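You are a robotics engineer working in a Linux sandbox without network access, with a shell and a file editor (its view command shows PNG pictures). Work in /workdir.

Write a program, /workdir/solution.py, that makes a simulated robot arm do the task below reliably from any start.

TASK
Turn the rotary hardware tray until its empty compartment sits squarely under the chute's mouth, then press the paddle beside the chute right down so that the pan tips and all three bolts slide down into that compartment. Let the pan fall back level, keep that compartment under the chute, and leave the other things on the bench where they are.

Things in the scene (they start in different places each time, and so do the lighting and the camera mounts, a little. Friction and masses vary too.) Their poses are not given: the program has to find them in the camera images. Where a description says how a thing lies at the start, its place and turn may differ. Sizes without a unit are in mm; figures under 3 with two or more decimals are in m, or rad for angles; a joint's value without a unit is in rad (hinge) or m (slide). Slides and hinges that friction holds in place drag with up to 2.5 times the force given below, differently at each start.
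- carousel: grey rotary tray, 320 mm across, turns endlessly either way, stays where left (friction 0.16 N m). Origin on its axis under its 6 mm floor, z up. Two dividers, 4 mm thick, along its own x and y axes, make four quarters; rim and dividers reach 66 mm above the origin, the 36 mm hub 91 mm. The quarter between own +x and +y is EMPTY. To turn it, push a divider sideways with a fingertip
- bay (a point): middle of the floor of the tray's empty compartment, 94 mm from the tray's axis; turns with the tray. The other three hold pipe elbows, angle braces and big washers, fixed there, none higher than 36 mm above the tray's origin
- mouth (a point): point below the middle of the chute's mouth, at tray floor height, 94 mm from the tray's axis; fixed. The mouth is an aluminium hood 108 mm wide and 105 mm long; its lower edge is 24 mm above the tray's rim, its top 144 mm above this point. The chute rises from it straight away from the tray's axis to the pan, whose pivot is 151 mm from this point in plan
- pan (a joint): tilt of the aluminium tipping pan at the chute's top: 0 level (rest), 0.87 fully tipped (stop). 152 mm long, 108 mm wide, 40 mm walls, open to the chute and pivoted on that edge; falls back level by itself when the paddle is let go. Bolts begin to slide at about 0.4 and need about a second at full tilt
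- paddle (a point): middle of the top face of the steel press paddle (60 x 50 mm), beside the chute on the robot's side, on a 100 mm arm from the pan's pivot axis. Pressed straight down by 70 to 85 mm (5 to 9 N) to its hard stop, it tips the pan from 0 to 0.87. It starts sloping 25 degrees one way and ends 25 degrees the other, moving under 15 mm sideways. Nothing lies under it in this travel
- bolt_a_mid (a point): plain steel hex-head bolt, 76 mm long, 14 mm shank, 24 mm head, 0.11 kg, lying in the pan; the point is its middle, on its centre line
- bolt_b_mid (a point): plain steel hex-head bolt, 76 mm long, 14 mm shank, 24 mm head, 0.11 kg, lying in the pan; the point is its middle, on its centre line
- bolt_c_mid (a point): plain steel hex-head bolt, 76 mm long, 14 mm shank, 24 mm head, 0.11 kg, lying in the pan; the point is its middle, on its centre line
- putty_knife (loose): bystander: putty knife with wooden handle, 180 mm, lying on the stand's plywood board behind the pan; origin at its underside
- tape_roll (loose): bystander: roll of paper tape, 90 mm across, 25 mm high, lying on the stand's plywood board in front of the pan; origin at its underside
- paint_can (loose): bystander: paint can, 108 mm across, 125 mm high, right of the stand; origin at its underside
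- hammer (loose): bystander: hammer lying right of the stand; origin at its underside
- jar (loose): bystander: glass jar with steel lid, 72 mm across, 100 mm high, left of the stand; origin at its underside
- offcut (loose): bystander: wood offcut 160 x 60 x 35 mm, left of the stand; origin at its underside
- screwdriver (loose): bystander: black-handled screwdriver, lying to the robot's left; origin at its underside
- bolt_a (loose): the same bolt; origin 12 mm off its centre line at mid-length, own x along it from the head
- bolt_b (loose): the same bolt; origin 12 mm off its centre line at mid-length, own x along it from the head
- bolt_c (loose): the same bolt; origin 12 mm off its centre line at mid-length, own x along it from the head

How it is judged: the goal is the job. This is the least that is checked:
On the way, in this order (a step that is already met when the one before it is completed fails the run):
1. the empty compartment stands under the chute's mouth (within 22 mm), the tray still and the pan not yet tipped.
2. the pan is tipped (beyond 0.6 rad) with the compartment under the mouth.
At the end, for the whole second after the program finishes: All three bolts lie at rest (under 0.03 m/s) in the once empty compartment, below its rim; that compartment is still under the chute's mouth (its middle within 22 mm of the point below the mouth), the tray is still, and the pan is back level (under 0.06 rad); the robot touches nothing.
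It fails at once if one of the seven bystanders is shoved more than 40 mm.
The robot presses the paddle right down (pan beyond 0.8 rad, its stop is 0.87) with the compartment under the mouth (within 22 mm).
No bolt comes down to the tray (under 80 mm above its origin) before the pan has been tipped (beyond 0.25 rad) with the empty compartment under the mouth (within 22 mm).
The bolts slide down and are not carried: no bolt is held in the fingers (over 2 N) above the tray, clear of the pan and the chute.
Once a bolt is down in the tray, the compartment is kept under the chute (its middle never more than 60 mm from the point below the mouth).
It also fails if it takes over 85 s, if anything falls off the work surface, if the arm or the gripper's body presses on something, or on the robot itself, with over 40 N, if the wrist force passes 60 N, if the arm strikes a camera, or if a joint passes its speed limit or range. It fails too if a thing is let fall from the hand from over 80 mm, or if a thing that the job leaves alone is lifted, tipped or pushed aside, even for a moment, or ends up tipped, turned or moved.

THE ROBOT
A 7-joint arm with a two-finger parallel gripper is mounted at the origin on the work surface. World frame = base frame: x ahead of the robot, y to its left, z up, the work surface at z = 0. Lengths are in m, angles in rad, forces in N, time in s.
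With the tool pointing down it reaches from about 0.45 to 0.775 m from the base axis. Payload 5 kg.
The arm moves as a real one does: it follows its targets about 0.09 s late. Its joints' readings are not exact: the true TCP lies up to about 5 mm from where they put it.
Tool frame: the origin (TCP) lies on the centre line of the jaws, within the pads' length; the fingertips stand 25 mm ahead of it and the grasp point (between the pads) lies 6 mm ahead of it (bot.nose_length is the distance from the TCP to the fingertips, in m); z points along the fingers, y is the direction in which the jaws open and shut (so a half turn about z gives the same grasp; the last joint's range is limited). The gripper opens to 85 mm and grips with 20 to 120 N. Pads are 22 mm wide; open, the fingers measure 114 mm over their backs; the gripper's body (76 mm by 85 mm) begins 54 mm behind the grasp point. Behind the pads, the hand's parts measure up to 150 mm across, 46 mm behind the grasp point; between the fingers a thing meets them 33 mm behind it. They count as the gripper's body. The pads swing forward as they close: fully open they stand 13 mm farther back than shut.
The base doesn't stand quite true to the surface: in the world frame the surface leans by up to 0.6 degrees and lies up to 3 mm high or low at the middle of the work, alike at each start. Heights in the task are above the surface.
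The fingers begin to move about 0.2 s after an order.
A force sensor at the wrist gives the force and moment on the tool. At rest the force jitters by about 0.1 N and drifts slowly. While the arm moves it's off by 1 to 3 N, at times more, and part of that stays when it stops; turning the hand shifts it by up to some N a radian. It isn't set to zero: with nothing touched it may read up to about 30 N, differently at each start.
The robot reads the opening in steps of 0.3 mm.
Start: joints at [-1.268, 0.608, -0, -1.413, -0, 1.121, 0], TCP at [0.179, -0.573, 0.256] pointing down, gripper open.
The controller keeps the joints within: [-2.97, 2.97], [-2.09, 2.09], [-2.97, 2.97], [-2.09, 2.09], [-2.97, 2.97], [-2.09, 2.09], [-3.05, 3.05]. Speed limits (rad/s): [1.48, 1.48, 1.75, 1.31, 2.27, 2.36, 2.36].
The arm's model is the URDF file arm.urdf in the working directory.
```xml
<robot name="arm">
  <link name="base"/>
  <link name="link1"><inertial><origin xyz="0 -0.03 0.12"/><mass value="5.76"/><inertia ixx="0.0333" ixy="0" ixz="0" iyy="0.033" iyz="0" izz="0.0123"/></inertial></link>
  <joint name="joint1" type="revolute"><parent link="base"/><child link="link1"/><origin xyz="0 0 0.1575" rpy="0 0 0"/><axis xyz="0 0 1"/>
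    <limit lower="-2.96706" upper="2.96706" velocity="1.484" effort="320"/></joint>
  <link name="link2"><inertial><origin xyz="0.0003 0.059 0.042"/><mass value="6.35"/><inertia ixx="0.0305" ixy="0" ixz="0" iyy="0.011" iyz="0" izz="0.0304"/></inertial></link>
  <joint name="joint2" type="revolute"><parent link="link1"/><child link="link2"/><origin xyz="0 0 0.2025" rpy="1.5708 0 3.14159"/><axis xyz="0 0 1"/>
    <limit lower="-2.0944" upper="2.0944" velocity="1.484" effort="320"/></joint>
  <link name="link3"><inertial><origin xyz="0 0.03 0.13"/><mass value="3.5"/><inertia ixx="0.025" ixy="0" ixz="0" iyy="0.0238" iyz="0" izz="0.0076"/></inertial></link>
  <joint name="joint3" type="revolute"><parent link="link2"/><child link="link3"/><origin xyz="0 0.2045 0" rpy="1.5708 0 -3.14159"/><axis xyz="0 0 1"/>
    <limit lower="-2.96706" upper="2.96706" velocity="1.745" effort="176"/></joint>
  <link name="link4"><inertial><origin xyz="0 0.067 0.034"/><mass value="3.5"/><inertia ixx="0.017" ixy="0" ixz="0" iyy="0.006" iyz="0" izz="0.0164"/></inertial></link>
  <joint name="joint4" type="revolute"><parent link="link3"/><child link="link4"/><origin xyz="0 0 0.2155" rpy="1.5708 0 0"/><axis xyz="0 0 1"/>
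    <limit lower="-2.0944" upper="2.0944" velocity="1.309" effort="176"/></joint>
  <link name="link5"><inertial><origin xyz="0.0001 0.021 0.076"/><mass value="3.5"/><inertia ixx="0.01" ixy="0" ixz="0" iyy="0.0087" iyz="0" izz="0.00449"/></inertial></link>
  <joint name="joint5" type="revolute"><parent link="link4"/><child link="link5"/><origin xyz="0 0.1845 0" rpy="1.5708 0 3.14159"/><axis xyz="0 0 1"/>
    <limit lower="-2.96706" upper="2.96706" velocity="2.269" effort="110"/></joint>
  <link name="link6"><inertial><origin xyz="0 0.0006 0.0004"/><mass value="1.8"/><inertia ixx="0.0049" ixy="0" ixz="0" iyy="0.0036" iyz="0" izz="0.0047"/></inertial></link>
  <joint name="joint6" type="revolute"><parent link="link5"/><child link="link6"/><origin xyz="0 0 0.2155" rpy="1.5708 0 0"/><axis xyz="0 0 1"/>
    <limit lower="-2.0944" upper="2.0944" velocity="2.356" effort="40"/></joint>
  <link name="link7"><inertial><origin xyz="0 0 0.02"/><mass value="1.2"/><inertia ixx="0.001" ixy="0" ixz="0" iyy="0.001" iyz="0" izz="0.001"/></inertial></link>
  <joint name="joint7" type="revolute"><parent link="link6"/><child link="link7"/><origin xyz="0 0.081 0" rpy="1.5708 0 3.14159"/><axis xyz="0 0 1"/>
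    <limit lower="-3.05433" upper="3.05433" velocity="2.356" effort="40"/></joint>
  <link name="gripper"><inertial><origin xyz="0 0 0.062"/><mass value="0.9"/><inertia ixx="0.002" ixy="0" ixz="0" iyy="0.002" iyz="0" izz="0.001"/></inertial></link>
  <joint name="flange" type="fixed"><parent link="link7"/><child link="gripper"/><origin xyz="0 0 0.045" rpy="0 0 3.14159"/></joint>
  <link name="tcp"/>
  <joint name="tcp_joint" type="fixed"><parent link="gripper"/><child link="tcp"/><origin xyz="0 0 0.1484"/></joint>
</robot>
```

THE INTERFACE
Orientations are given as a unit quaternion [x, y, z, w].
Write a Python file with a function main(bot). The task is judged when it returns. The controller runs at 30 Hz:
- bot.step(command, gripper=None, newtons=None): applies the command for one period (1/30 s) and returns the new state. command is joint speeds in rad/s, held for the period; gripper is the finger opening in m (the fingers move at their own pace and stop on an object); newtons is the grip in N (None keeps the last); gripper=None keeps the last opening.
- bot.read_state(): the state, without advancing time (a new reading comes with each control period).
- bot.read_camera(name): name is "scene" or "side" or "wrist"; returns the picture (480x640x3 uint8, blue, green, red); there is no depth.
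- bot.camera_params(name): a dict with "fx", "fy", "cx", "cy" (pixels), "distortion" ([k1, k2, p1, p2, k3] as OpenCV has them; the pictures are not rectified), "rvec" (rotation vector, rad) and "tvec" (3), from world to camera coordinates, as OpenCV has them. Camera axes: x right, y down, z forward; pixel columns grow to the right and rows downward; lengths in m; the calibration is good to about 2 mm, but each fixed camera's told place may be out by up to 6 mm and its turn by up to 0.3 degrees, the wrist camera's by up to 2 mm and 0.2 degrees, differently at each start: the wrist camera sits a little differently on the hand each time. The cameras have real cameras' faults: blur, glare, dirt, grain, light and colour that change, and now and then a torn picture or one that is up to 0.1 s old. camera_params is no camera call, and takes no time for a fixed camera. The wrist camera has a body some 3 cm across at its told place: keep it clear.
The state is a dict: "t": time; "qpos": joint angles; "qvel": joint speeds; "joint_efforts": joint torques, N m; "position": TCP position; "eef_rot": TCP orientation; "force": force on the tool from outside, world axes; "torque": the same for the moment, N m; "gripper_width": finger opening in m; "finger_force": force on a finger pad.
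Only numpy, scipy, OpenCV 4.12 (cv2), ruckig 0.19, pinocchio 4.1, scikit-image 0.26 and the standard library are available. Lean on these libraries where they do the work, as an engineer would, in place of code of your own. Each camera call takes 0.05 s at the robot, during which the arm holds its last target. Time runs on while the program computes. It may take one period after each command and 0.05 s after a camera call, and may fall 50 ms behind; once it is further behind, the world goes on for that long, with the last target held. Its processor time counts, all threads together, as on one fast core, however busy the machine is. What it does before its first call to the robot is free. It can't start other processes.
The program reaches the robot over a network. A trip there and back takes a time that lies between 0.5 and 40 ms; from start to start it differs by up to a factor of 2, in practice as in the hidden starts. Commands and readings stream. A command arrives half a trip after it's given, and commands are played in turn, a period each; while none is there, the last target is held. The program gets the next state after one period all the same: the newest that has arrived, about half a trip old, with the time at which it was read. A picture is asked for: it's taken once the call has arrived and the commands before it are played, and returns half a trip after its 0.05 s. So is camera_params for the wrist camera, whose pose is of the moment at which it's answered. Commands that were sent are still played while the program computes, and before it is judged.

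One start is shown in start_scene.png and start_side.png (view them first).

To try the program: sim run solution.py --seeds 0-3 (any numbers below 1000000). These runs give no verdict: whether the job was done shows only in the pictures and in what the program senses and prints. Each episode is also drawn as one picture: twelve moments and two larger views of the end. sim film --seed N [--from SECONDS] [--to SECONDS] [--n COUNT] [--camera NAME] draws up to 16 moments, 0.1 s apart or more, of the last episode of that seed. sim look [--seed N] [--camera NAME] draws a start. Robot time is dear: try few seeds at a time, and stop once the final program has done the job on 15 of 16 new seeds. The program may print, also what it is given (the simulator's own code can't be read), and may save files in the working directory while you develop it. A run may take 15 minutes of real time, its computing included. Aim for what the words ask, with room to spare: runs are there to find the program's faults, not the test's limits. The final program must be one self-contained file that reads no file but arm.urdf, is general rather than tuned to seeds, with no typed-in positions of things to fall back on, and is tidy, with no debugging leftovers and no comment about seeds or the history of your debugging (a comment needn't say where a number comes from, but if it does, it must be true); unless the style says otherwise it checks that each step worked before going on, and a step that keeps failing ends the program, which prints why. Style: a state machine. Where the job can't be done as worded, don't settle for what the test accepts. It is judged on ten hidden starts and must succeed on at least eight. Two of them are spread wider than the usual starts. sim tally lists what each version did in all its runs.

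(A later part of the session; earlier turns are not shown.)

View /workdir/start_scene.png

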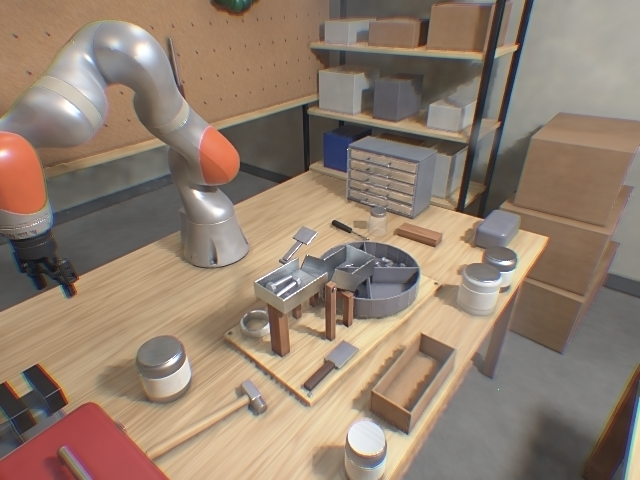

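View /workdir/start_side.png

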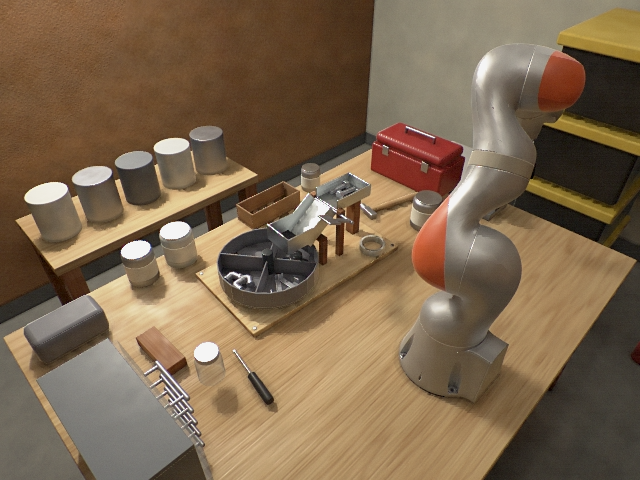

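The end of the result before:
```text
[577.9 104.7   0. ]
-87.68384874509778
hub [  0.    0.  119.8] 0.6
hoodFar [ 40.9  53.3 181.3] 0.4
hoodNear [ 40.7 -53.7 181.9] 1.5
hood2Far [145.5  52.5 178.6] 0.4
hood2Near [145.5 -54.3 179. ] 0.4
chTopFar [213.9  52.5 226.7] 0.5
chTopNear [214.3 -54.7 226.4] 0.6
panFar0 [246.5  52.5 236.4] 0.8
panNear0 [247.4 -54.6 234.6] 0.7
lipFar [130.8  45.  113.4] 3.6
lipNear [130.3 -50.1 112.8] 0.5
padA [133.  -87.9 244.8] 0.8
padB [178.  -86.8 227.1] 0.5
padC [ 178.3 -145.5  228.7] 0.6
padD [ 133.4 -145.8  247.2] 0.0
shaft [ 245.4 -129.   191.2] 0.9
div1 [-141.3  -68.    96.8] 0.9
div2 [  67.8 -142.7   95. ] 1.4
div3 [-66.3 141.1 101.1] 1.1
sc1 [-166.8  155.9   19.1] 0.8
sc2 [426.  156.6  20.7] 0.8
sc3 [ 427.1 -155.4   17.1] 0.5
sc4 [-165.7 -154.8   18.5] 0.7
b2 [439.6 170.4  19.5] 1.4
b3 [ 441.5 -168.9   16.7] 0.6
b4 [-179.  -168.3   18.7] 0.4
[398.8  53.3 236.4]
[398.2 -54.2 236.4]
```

```bash
cd /workdir; cat > solution.py <<'E'
"""Turn the tray's empty compartment under the chute, then tip the bolts into it.

A wire model of the stand is matched to image edges: roughly in the two fixed cameras,
then finely in the wrist camera. The shut fingers push a divider along arcs until the
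empty compartment is seen under the mouth, and then press the paddle to its hard stop.

Stand frame: origin on the bench below the tray's axis, x towards the pan, z up; the
paddle is on the -y side. Angles about the tray's axis are counted from the mouth.
"""
from dataclasses import dataclass

import cv2
import numpy as np
import pinocchio as pin
from ruckig import InputParameter, Ruckig, Trajectory
from scipy.optimize import minimize
from scipy.spatial.transform import Rotation
from skimage.feature import peak_local_max

cv2.setNumThreads(1)

# Shape of the stand, in the stand frame (m, rad).
FLOOR_Z = 0.036
CONTENTS_Z = 0.066
RIM_Z = 0.096
RIM_RADIUS = 0.158
BAY_RADIUS = 0.094
HALF_WIDTH = 0.0525
HOOD_X = (0.042, 0.146)
HOOD_Z = (0.120, 0.180)
CHUTE_LIP = (0.130, 0.113)
CHUTE_WALL_TOP = (0.214, 0.227)
PIVOT = np.array([0.245, 0.0, 0.195])
PAN_LENGTH = 0.152
PAN_WALL = 0.040
FULL_TILT = 0.87
PADDLE_ARM = 0.100
PADDLE_Y = -0.117
PADDLE_SIZE = (0.050, 0.060)
PADDLE_SLOPE = np.radians(25)
BOARD = (-0.180, 0.440, 0.170, 0.018)  # x from, x to, half width, top
QUARTER = np.pi / 2

# The shut hand as the wrist camera sees it, with a margin (pixels).
HAND_OUTLINE = np.array([(0, 410), (200, 325), (262, 325), (262, 275), (378, 275),
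                         (378, 325), (440, 325), (640, 410), (640, 480), (0, 480)])


class StepFailed(Exception):
    """A step's check did not pass; the message says why."""


def wrap(angle, period=2 * np.pi):
    return (angle + period / 2) % period - period / 2


def polar(radius, angle, z):
    return np.stack(np.broadcast_arrays(radius * np.cos(angle), radius * np.sin(angle), z), -1)


def turned(vectors, angle):
    """Vectors turned about z."""
    return np.asarray(vectors) @ Rotation.from_euler("z", angle).as_matrix().T


@dataclass
class Stand:
    origin: np.ndarray
    yaw: float

    def to_world(self, points):
        return turned(points, self.yaw) + self.origin

    def from_world(self, points):
        return turned(points - self.origin, -self.yaw)


# ---------------------------------------------------------------- wire model

def wire(*polylines, spacing=0.006):
    """Points and unit tangents along polylines, as an array of shape (2, n, 3)."""
    parts = []
    for line in polylines:
        line = np.asarray(line, float)
        for a, b in zip(line[:-1], line[1:]):
            length = np.linalg.norm(b - a)
            count = max(1, round(length / spacing))
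            points = a + np.outer((np.arange(count) + 0.5) / count, b - a)
            parts.append([points, np.tile((b - a) / length, (count, 1))])
    return np.concatenate(parts, axis=1)


def rim_wire(hidden=0.0):
    """The tray's rim, less the angle `hidden` to each side of the mouth."""
    return wire(polar(RIM_RADIUS, np.linspace(hidden, 2 * np.pi - hidden, 100), RIM_Z))


def divider_wire(angle):
    return wire(*[polar(np.array([0.030, 0.150]), angle + k * QUARTER, RIM_Z) for k in range(4)])


def chute_wire():
    side = [CHUTE_WALL_TOP, (HOOD_X[1], HOOD_Z[1]), (HOOD_X[0], HOOD_Z[1])]
    return wire([(x, -HALF_WIDTH, z) for x, z in side]
                + [(x, HALF_WIDTH, z) for x, z in side[::-1]], spacing=0.003)


def paddle_point(tilt, along=0.0, across=0.0):
    """A point on the paddle's top face, measured from its middle, at a tilt of the pan."""
    slope, arm = PADDLE_SLOPE - tilt, PADDLE_ARM + along
    return PIVOT + (-arm * np.cos(slope), PADDLE_Y + across, arm * np.sin(slope))


def pan_wire(tilt=0.0):
    """The top edges of the pan and the outline of the paddle."""
    corners = [(0, -1), (1, -1), (1, 1), (0, 1)]
    top = [(0.002 + i * (PAN_LENGTH - 0.002), j * HALF_WIDTH, PAN_WALL) for i, j in corners]
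    top = PIVOT + Rotation.from_euler("y", -tilt).apply(top)
    paddle = [paddle_point(tilt, i * PADDLE_SIZE[0] / 2, j * PADDLE_SIZE[1] / 2)
              for i, j in [(-1, -1), (1, -1), (1, 1), (-1, 1), (-1, -1)]]
    return wire(top, paddle, spacing=0.004)


def board_wire():
    x0, x1, y, z = BOARD
    return wire([(x0, -y, z), (x1, -y, z), (x1, y, z), (x0, y, z), (x0, -y, z)], spacing=0.015)


def stand_wire():
    return np.concatenate([rim_wire(np.radians(40)), chute_wire(), pan_wire(), board_wire()], axis=1)


# ---------------------------------------------------------------- vision

def sample(image, pixels):
    """Bilinear samples at pixels of shape (..., 2); zero outside the image."""
    grid = pixels.reshape(-1, pixels.shape[-2], 2).astype(np.float32)
    values = cv2.remap(image, grid, None, cv2.INTER_LINEAR)
    return values.reshape(pixels.shape[:-1] + image.shape[2:])


class View:
    """An undistorted picture with its camera's pose."""

    def __init__(self, image, params, has_hand):
        matrix = np.array([[params["fx"], 0, params["cx"]], [0, params["fy"], params["cy"]], [0, 0, 1]])
        distortion = np.asarray(params["distortion"], float)
        rotation = Rotation.from_rotvec(np.ravel(params["rvec"])).as_matrix()
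        self.centre = -rotation.T @ np.ravel(params["tvec"])
        self.projection = matrix @ rotation
        valid = np.full(image.shape[:2], 255, np.uint8)
        if has_hand:
            cv2.fillPoly(valid, [HAND_OUTLINE], 0)
        valid = cv2.undistort(valid, matrix, distortion)
        self.valid = (cv2.erode(valid, np.ones((5, 5)), borderValue=0) == 255).astype(np.float32)
        self.image = cv2.undistort(image, matrix, distortion)
        self.fields = {}

    def project(self, points):
        rays = (points - self.centre) @ self.projection.T
        return rays[..., :2] / np.maximum(rays[..., 2:], 1e-3)

    def edge_field(self, blur):
        """Edge direction as a double-angle vector whose length nears 1 on clear edges."""
        if blur not in self.fields:
            image = cv2.GaussianBlur(np.sqrt(self.image.astype(np.float32)), (0, 0), 0.7)
            gx = cv2.Sobel(image, cv2.CV_32F, 1, 0, scale=1 / 8)
            gy = cv2.Sobel(image, cv2.CV_32F, 0, 1, scale=1 / 8)
            xx, yy, xy = [cv2.GaussianBlur((a * b).sum(2), (0, 0), 0.7)
                          for a, b in ((gx, gx), (gy, gy), (gx, gy))]
            field = np.dstack([yy - xx, -2 * xy]) * (self.valid / (xx + yy + 0.5))[..., None]
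            self.fields[blur] = cv2.GaussianBlur(field, (0, 0), blur)
        return self.fields[blur]

    def edge_match(self, points, tangents, blur):
        """How well edges in the picture follow a wire given in the world: -1 to 1."""
        pixels = self.project(points)
        dx, dy = np.moveaxis(self.project(points + 0.002 * tangents) - pixels, -1, 0)
        field = sample(self.edge_field(blur), pixels)
        match = (field[..., 0] * (dx * dx - dy * dy) + field[..., 1] * 2 * dx * dy)
        return (match / (dx * dx + dy * dy + 1e-9)).mean(-1)


def match(views, stand, model, blur):
    points, tangents = stand.to_world(model[0]), turned(model[1], stand.yaw)
    return np.mean([view.edge_match(points, tangents, blur) for view in views])


def refine_stand(views, stand, blurs, fit_height):
    """The nearest pose at which the stand's model matches best, and that match."""
    model = stand_wire()
    size = 4 if fit_height else 3

    def pose(x):
        shift = np.r_[x[1:], 0.0][:3]
        return Stand(stand.origin + shift, stand.yaw + x[0] / PIVOT[0])

    x = np.zeros(size)
    for blur in blurs:
        simplex = x + 0.002 * blur * np.vstack([np.zeros(size), np.eye(size)])
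        result = minimize(lambda x: -match(views, pose(x), model, blur), x, method="Nelder-Mead",
                          options=dict(initial_simplex=simplex, xatol=3e-4, fatol=1e-3, maxfev=150))
        x = result.x
    return pose(x), -result.fun


def search_stand(views):
    """Search the bench ahead of the robot for the rim, then for the chute's direction."""
    xs, ys = np.arange(0.30, 0.90, 0.008), np.arange(-0.50, 0.50, 0.008)
    centres = np.stack(np.meshgrid(xs, ys, [0.0], indexing="ij"), -1).reshape(len(xs), len(ys), 3)
    points, tangents = rim_wire()[:, ::3]
    votes = sum(view.edge_match(centres[:, :, None] + points, tangents, 1.5) for view in views)
    model = stand_wire()[:, ::3]
    fits = []
    for i, j in peak_local_max(votes, min_distance=3, num_peaks=4):
        poses = [Stand(centres[i, j], yaw) for yaw in np.radians(np.arange(-180, 180, 3))]
        best = max(poses, key=lambda pose: match(views, pose, model, 1.5))
        fits.append(refine_stand(views, best, (1.5,), fit_height=False))
    return max(fits, key=lambda fit: fit[1])


def find_dividers(view, stand):
    """The angle of the dividers, modulo a quarter turn, and how well they match."""
    angles = np.radians(np.arange(0, 90, 0.5))
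    scores = [match([view], stand, divider_wire(angle), 1.0) for angle in angles]
    return angles[np.argmax(scores)], max(scores)
E
cat > dev/t1.py <<'E'
import sys,pickle,time; sys.path.insert(0,'.')
from solution import *
np.set_printoptions(precision=4,suppress=True)
def draw(v,st,model):
    im=cv2.resize(v.image,None,fx=1.5,fy=1.5)
    for p in v.project(st.to_world(model[0])): cv2.circle(im,tuple(np.round((p+.5)*1.5-.5).astype(int).tolist()),1,(0,255,0),-1)
    return im
if __name__=='__main__':
  rows=[]
  for s in range(4):
    d=pickle.load(open(f'dev/data/s{s}.pkl','rb'))
    V=[View(im,p,n=='wrist') for n,im,p,_ in d]
    t=time.time(); st,sc=search_stand(V[:2]); print(s,st,sc,time.time()-t)
    for k in (0,1): print('   ',search_stand([V[k]]))
    t=time.time(); s2,sc=refine_stand([V[6],V[8]],st,(5,2.5,1),True); print('  ',s2,sc,time.time()-t)
    print('  ',refine_stand([V[4],V[10]],st,(5,2.5,1),True))
    t=time.time();a=[find_dividers(V[i],s2) for i in (4,6,8,10)];print([(np.degrees(x).round(1),y.round(2)) for x,y in a],time.time()-t)
    m=np.concatenate([stand_wire(),divider_wire(a[1][0])],1)
    rows.append(cv2.hconcat([draw(V[1],st,m)[150:600],draw(V[6],s2,m)[100:550]]))
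  cv2.imwrite('z.png',cv2.vconcat(rows))
E
OMP_NUM_THREADS=1 python3 dev/t1.py
```

View /workdir/z.png

```text
0 Stand(origin=array([0.5262, 0.1738, 0.    ]), yaw=np.float64(-1.378092606772155)) 0.37337502269147504 0.3072495460510254
    (Stand(origin=array([0.5324, 0.173 , 0.    ]), yaw=np.float64(-1.3870016274491845)), np.float64(0.4772775296659513))
    (Stand(origin=array([0.5197, 0.1753, 0.    ]), yaw=np.float64(-1.3776301265154907)), np.float64(0.3571494239139008))
   Stand(origin=array([0.5357, 0.1679, 0.0005]), yaw=np.float64(-1.3806765221953299)) 0.30326670826260366 0.16820526123046875
   (Stand(origin=array([0.5364, 0.1685, 0.0002]), yaw=np.float64(-1.382647269110512)), np.float64(0.2908938630442356))
[(np.float64(54.5), np.float64(0.71)), (np.float64(54.0), np.float64(0.66)), (np.float64(54.5), np.float64(0.64)), (np.float64(54.0), np.float64(0.47))] 0.12218236923217773
1 Stand(origin=array([0.5065, 0.2085, 0.    ]), yaw=np.float64(-1.3326063249115303)) 0.29974307818938734 0.26653552055358887
    (Stand(origin=array([0.515 , 0.2054, 0.    ]), yaw=np.float64(-1.3468817764192569)), np.float64(0.41174009041050774))
    (Stand(origin=array([0.4986, 0.2145, 0.    ]), yaw=np.float64(-1.3441470849258421)), np.float64(0.3361599678294494))
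   Stand(origin=array([ 0.5095,  0.2135, -0.0019]), yaw=np.float64(-1.3464806848868294)) 0.525786284540335 0.16698384284973145
   (Stand(origin=array([ 0.5102,  0.2134, -0.0002]), yaw=np.float64(-1.3473329786875048)), np.float64(0.440862702311532))
[(np.float64(48.0), np.float64(0.66)), (np.float64(49.0), np.float64(0.48)), (np.float64(48.0), np.float64(0.7)), (np.float64(49.0), np.float64(0.31))] 0.120361328125
2 Stand(origin=array([0.5456, 0.2618, 0.    ]), yaw=np.float64(-1.3714434329729595)) 0.42968356226441756 0.23621749877929688
    (Stand(origin=array([0.5442, 0.2562, 0.    ]), yaw=np.float64(-1.3673044470203322)), np.float64(0.4552877422287197))
    (Stand(origin=array([0.5468, 0.2649, 0.    ]), yaw=np.float64(-1.3685443149155072)), np.float64(0.4547421746176181))
   Stand(origin=array([ 0.5437,  0.2546, -0.0019]), yaw=np.float64(-1.374729218670663)) 0.4995703061887238 0.15641045570373535
   (Stand(origin=array([ 0.5444,  0.2548, -0.0016]), yaw=np.float64(-1.3761742616023205)), np.float64(0.4126925027042213))
[(np.float64(12.5), np.float64(0.3)), (np.float64(11.5), np.float64(0.75)), (np.float64(12.5), np.float64(0.7)), (np.float64(12.5), np.float64(0.56))] 0.11711621284484863
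3 Stand(origin=array([0.5767, 0.099 , 0.    ]), yaw=np.float64(-1.515353859370656)) 0.44978945340616294 0.2582409381866455
    (Stand(origin=array([0.5798, 0.0972, 0.    ]), yaw=np.float64(-1.519661220530918)), np.float64(0.4708690628326843))
    (Stand(origin=array([0.5736, 0.1029, 0.    ]), yaw=np.float64(-1.5151512727608607)), np.float64(0.45420444527632914))
   Stand(origin=array([0.5771, 0.1043, 0.0008]), yaw=np.float64(-1.5287563996358395)) 0.5341486329750629 0.16867542266845703
   (Stand(origin=array([ 0.5778,  0.1045, -0.0001]), yaw=np.float64(-1.530372684104833)), np.float64(0.4858397926039556))
[(np.float64(25.5), np.float64(0.68)), (np.float64(25.5), np.float64(0.73)), (np.float64(25.5), np.float64(0.65)), (np.float64(25.0), np.float64(0.47))] 0.12167119979858398
```

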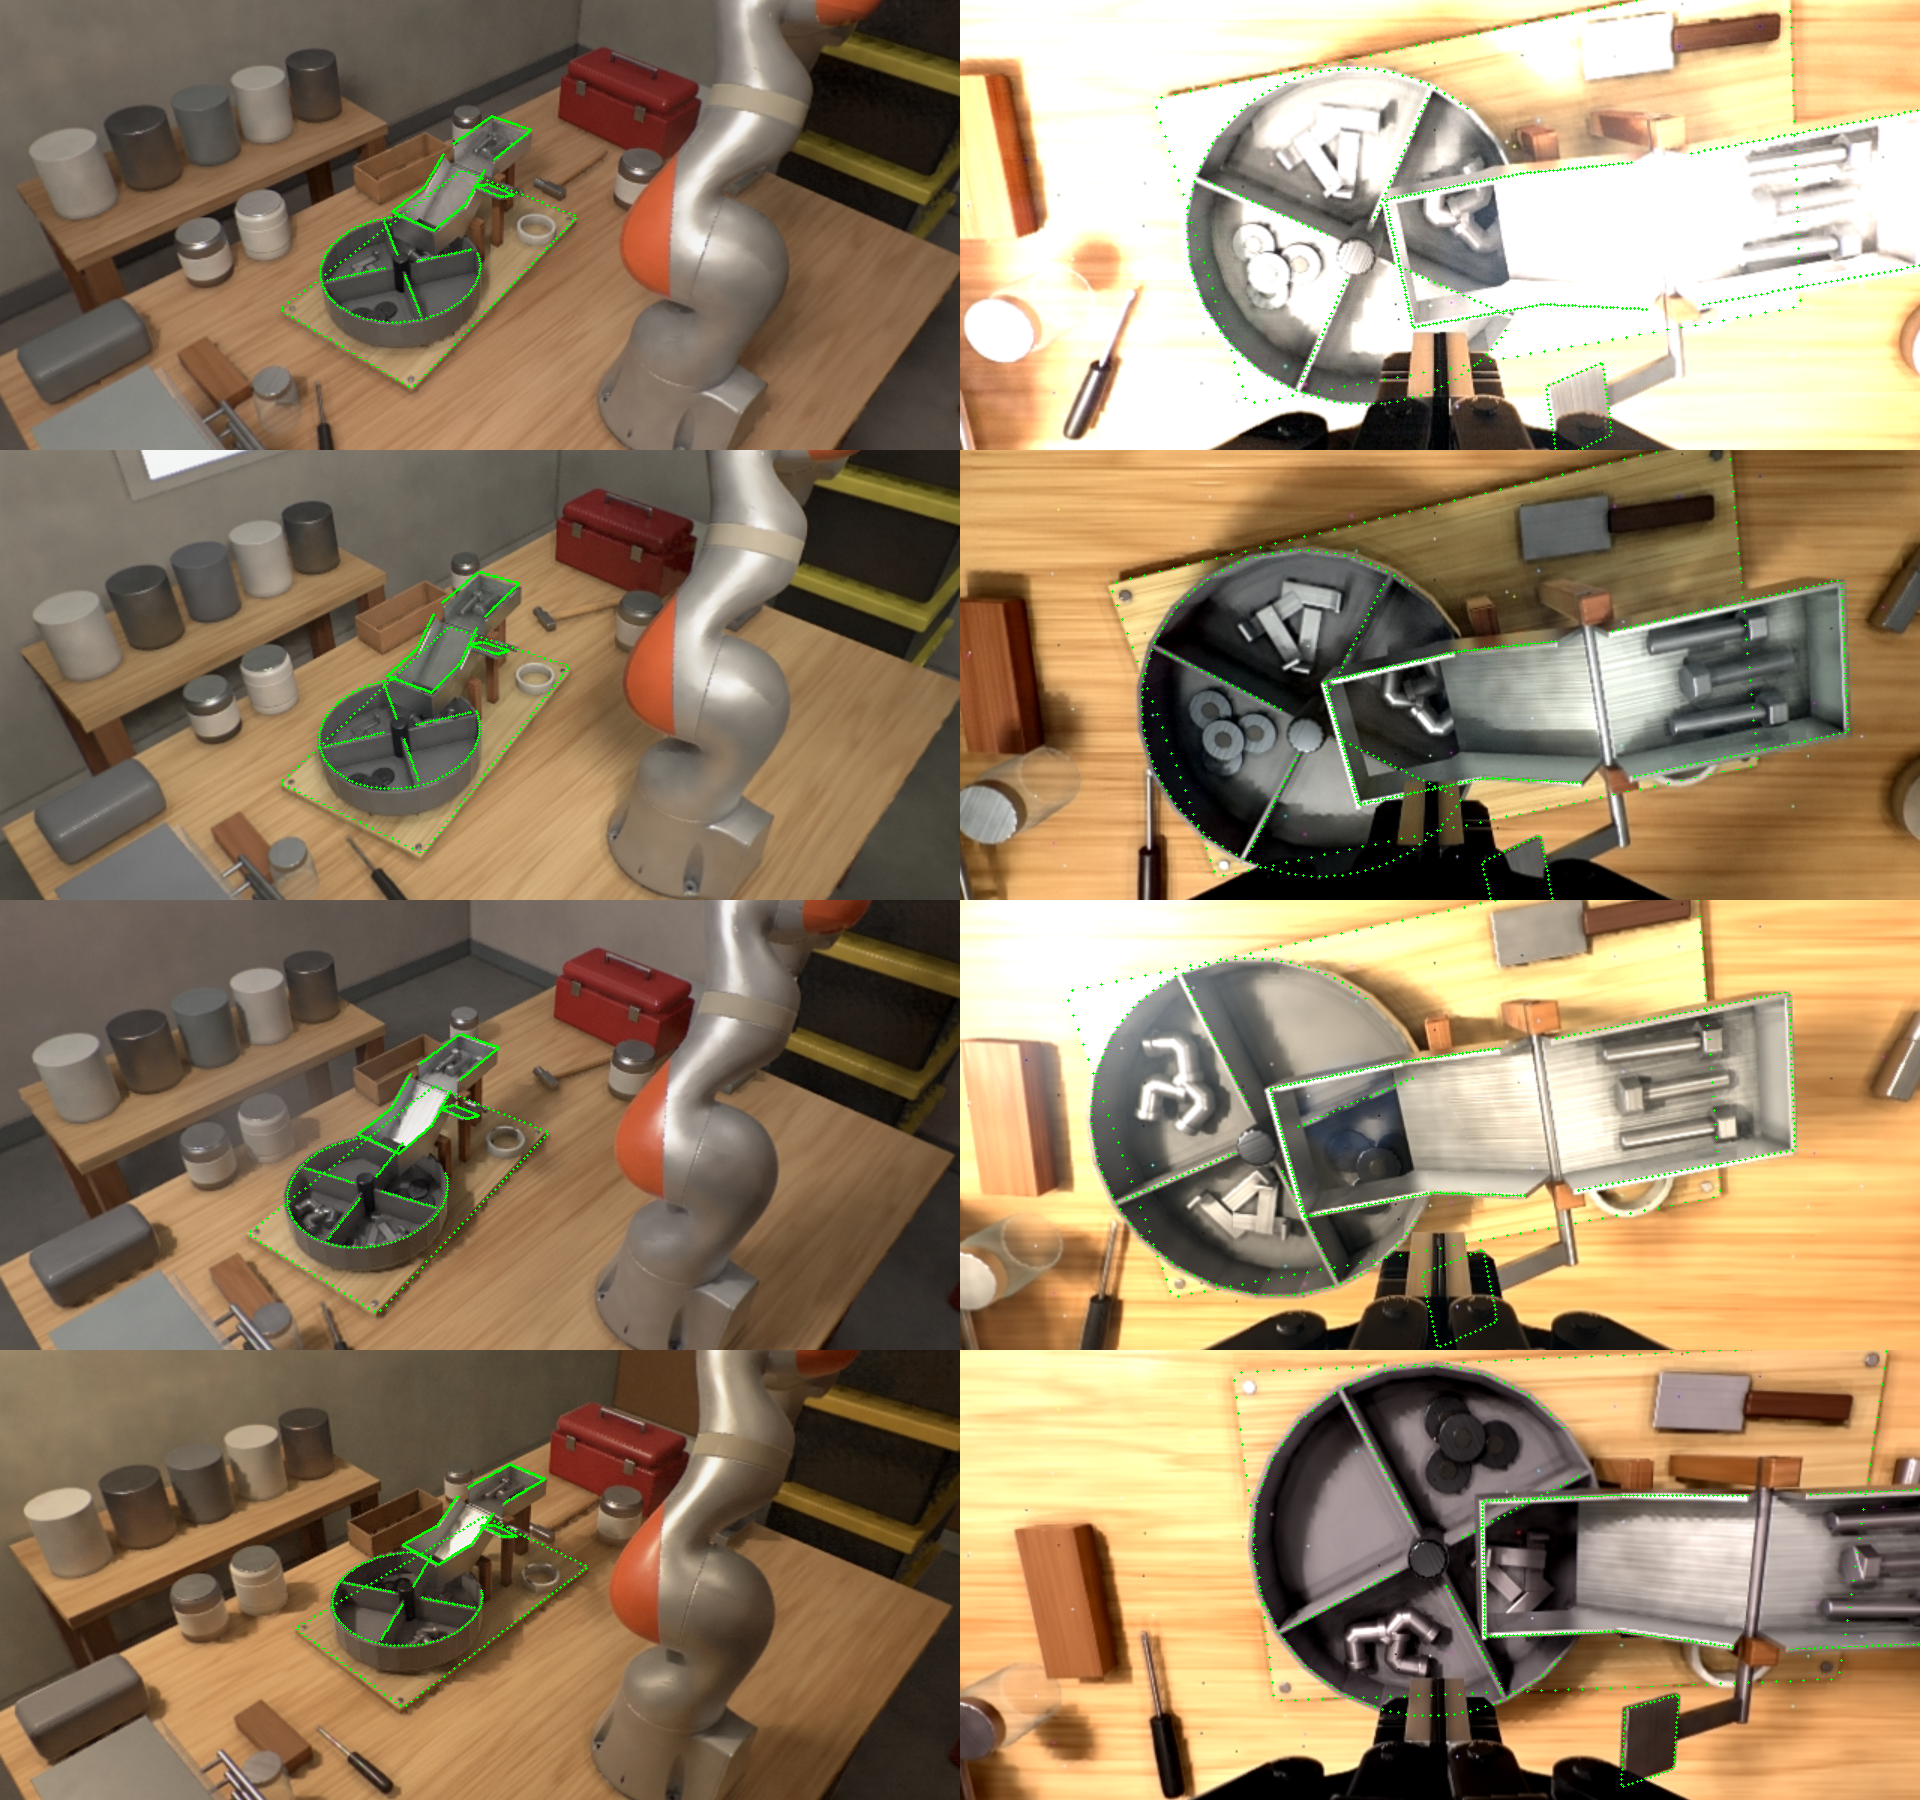

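```bash
cd /workdir; cat >> solution.py <<'E'


def seen_past_hood(points, eye):
    """Which points in the tray are seen from `eye`, either beside the hood or through it."""
    heights = np.linspace(CHUTE_LIP[1], HOOD_Z[1], 5)[:, None, None]
    x, y, _ = np.moveaxis(points + (eye - points) * (heights - points[:, 2:]) / (eye[2] - points[:, 2:]), -1, 0)
    depth = np.minimum(x - HOOD_X[0], HALF_WIDTH - abs(y))
    margin = 0.007
    return (depth < -margin).all(0) | ((depth > margin).all(0) & (x[0] < CHUTE_LIP[0] - margin))


def compartment_points(middle):
    """A grid over the compartment centred on the angle `middle`, clear of its walls."""
    x, y = np.mgrid[0.022:0.13:0.002, 0.022:0.13:0.002].reshape(2, -1)
    points = np.c_[x, y, np.full_like(x, (FLOOR_Z + CONTENTS_Z) / 2)][np.hypot(x, y) < 0.128]
    return turned(points, middle - QUARTER / 2)
E
cat > dev/t2.py <<'E'
import sys,pickle,time; sys.path.insert(0,'.')
from solution import *
np.set_printoptions(precision=3,suppress=True)
rows=[]
for s in range(4):
    d=pickle.load(open(f'dev/data/s{s}.pkl','rb'))
    V=[View(im,p,n=='wrist') for n,im,p,_ in d]
    st,sc=search_stand(V[:2]); st,sc=refine_stand([V[6],V[8]],st,(5,2.5,1),True)
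    a=find_dividers(V[6],st)[0]; row=[]
    for i in (6,10):
        v=V[i]; g=cv2.medianBlur(cv2.cvtColor(v.image,cv2.COLOR_BGR2GRAY),3)
        L=cv2.GaussianBlur(np.log(g.astype(np.float32)+15),(0,0),.8)
        mag=np.hypot(cv2.Sobel(L,-1,1,0,scale=1/8),cv2.Sobel(L,-1,0,1,scale=1/8))
        gx,gy=cv2.Sobel(L,-1,1,0,scale=1/8),cv2.Sobel(L,-1,0,1,scale=1/8)
        lap=abs(cv2.Laplacian(L,-1))
        xx,yy,xy=[cv2.GaussianBlur(q,(0,0),2) for q in (gx*gx,gy*gy,gx*gy)]
        cor=np.sqrt(np.maximum((xx+yy)/2-np.hypot((xx-yy)/2,xy),0))
        out=[];im=v.image.copy()
        for k in range(4):
            P=compartment_points(a+(k+.5)*QUARTER); px=v.project(st.to_world(P)); ok=seen_past_hood(P,st.from_world(v.centre))&(sample(v.valid,px)>.99)
            out.append([ok.mean()]+[sample(f,px)[ok].mean() for f in (np.minimum(mag/.08,1),np.minimum(lap/.05,1),np.minimum(cor/.03,1),(cor>.02).astype(np.float32))])
            for p in px[ok][::7].astype(int): im[p[1],p[0]]=(0,255,0)
        print(s,i);print(np.array(out).T)
        row+=[im[:340,:480],cv2.cvtColor(np.clip(cor*255/.04,0,255).astype(np.uint8),8)[:340,:480]]
    rows.append(cv2.hconcat(row))
cv2.imwrite('z.png',cv2.vconcat(rows))
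E
OMP_NUM_THREADS=1 python3 dev/t2.py
```

View /workdir/z.png

```text
0 6
[[1.    1.    0.189 0.735]
 [0.387 0.371 0.267 0.554]
 [0.429 0.395 0.137 0.485]
 [0.499 0.529 0.183 0.626]
 [0.366 0.383 0.037 0.447]]
0 10
[[1.    0.862 0.    0.442]
 [0.492 0.505   nan 0.648]
 [0.499 0.523   nan 0.524]
 [0.549 0.653   nan 0.699]
 [0.418 0.544   nan 0.553]]
1 6
[[0.999 1.    0.435 0.708]
 [0.718 0.675 0.285 0.712]
 [0.697 0.646 0.209 0.641]
 [0.821 0.828 0.265 0.769]
 [0.726 0.768 0.09  0.651]]
1 10
[[1.    0.807 0.001 0.143]
 [0.699 0.687 0.992 0.608]
 [0.666 0.725 1.    0.421]
 [0.784 0.856 1.    0.593]
 [0.682 0.799 1.    0.302]]
2 6
[[0.731 1.    0.988 0.582]
 [0.206 0.692 0.663 0.521]
 [0.096 0.582 0.657 0.433]
 [0.105 0.674 0.773 0.628]
 [0.006 0.53  0.661 0.45 ]]
2 10
[[0.797 1.    0.53  0.394]
 [0.189 0.645 0.631 0.463]
 [0.071 0.57  0.64  0.354]
 [0.069 0.567 0.748 0.505]
 [0.    0.396 0.639 0.295]]
3 6
[[0.973 1.    0.892 0.677]
 [0.561 0.27  0.808 0.762]
 [0.559 0.171 0.753 0.691]
 [0.677 0.123 0.871 0.925]
 [0.526 0.007 0.802 0.9  ]]
3 10
[[0.992 1.    0.076 0.568]
 [0.485 0.242 0.676 0.738]
 [0.48  0.128 0.524 0.655]
 [0.515 0.096 0.848 0.84 ]
 [0.314 0.    0.755 0.764]]
/workdir/dev/t2.py:21: RuntimeWarning: Mean of empty slice.
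  out.append([ok.mean()]+[sample(f,px)[ok].mean() for f in (np.minimum(mag/.08,1),np.minimum(lap/.05,1),np.minimum(cor/.03,1),(cor>.02).astype(np.float32))])
numpy/_core/_methods.py:144: RuntimeWarning: invalid value encountered in divide
  ret = ret.dtype.type(ret / rcount)
```

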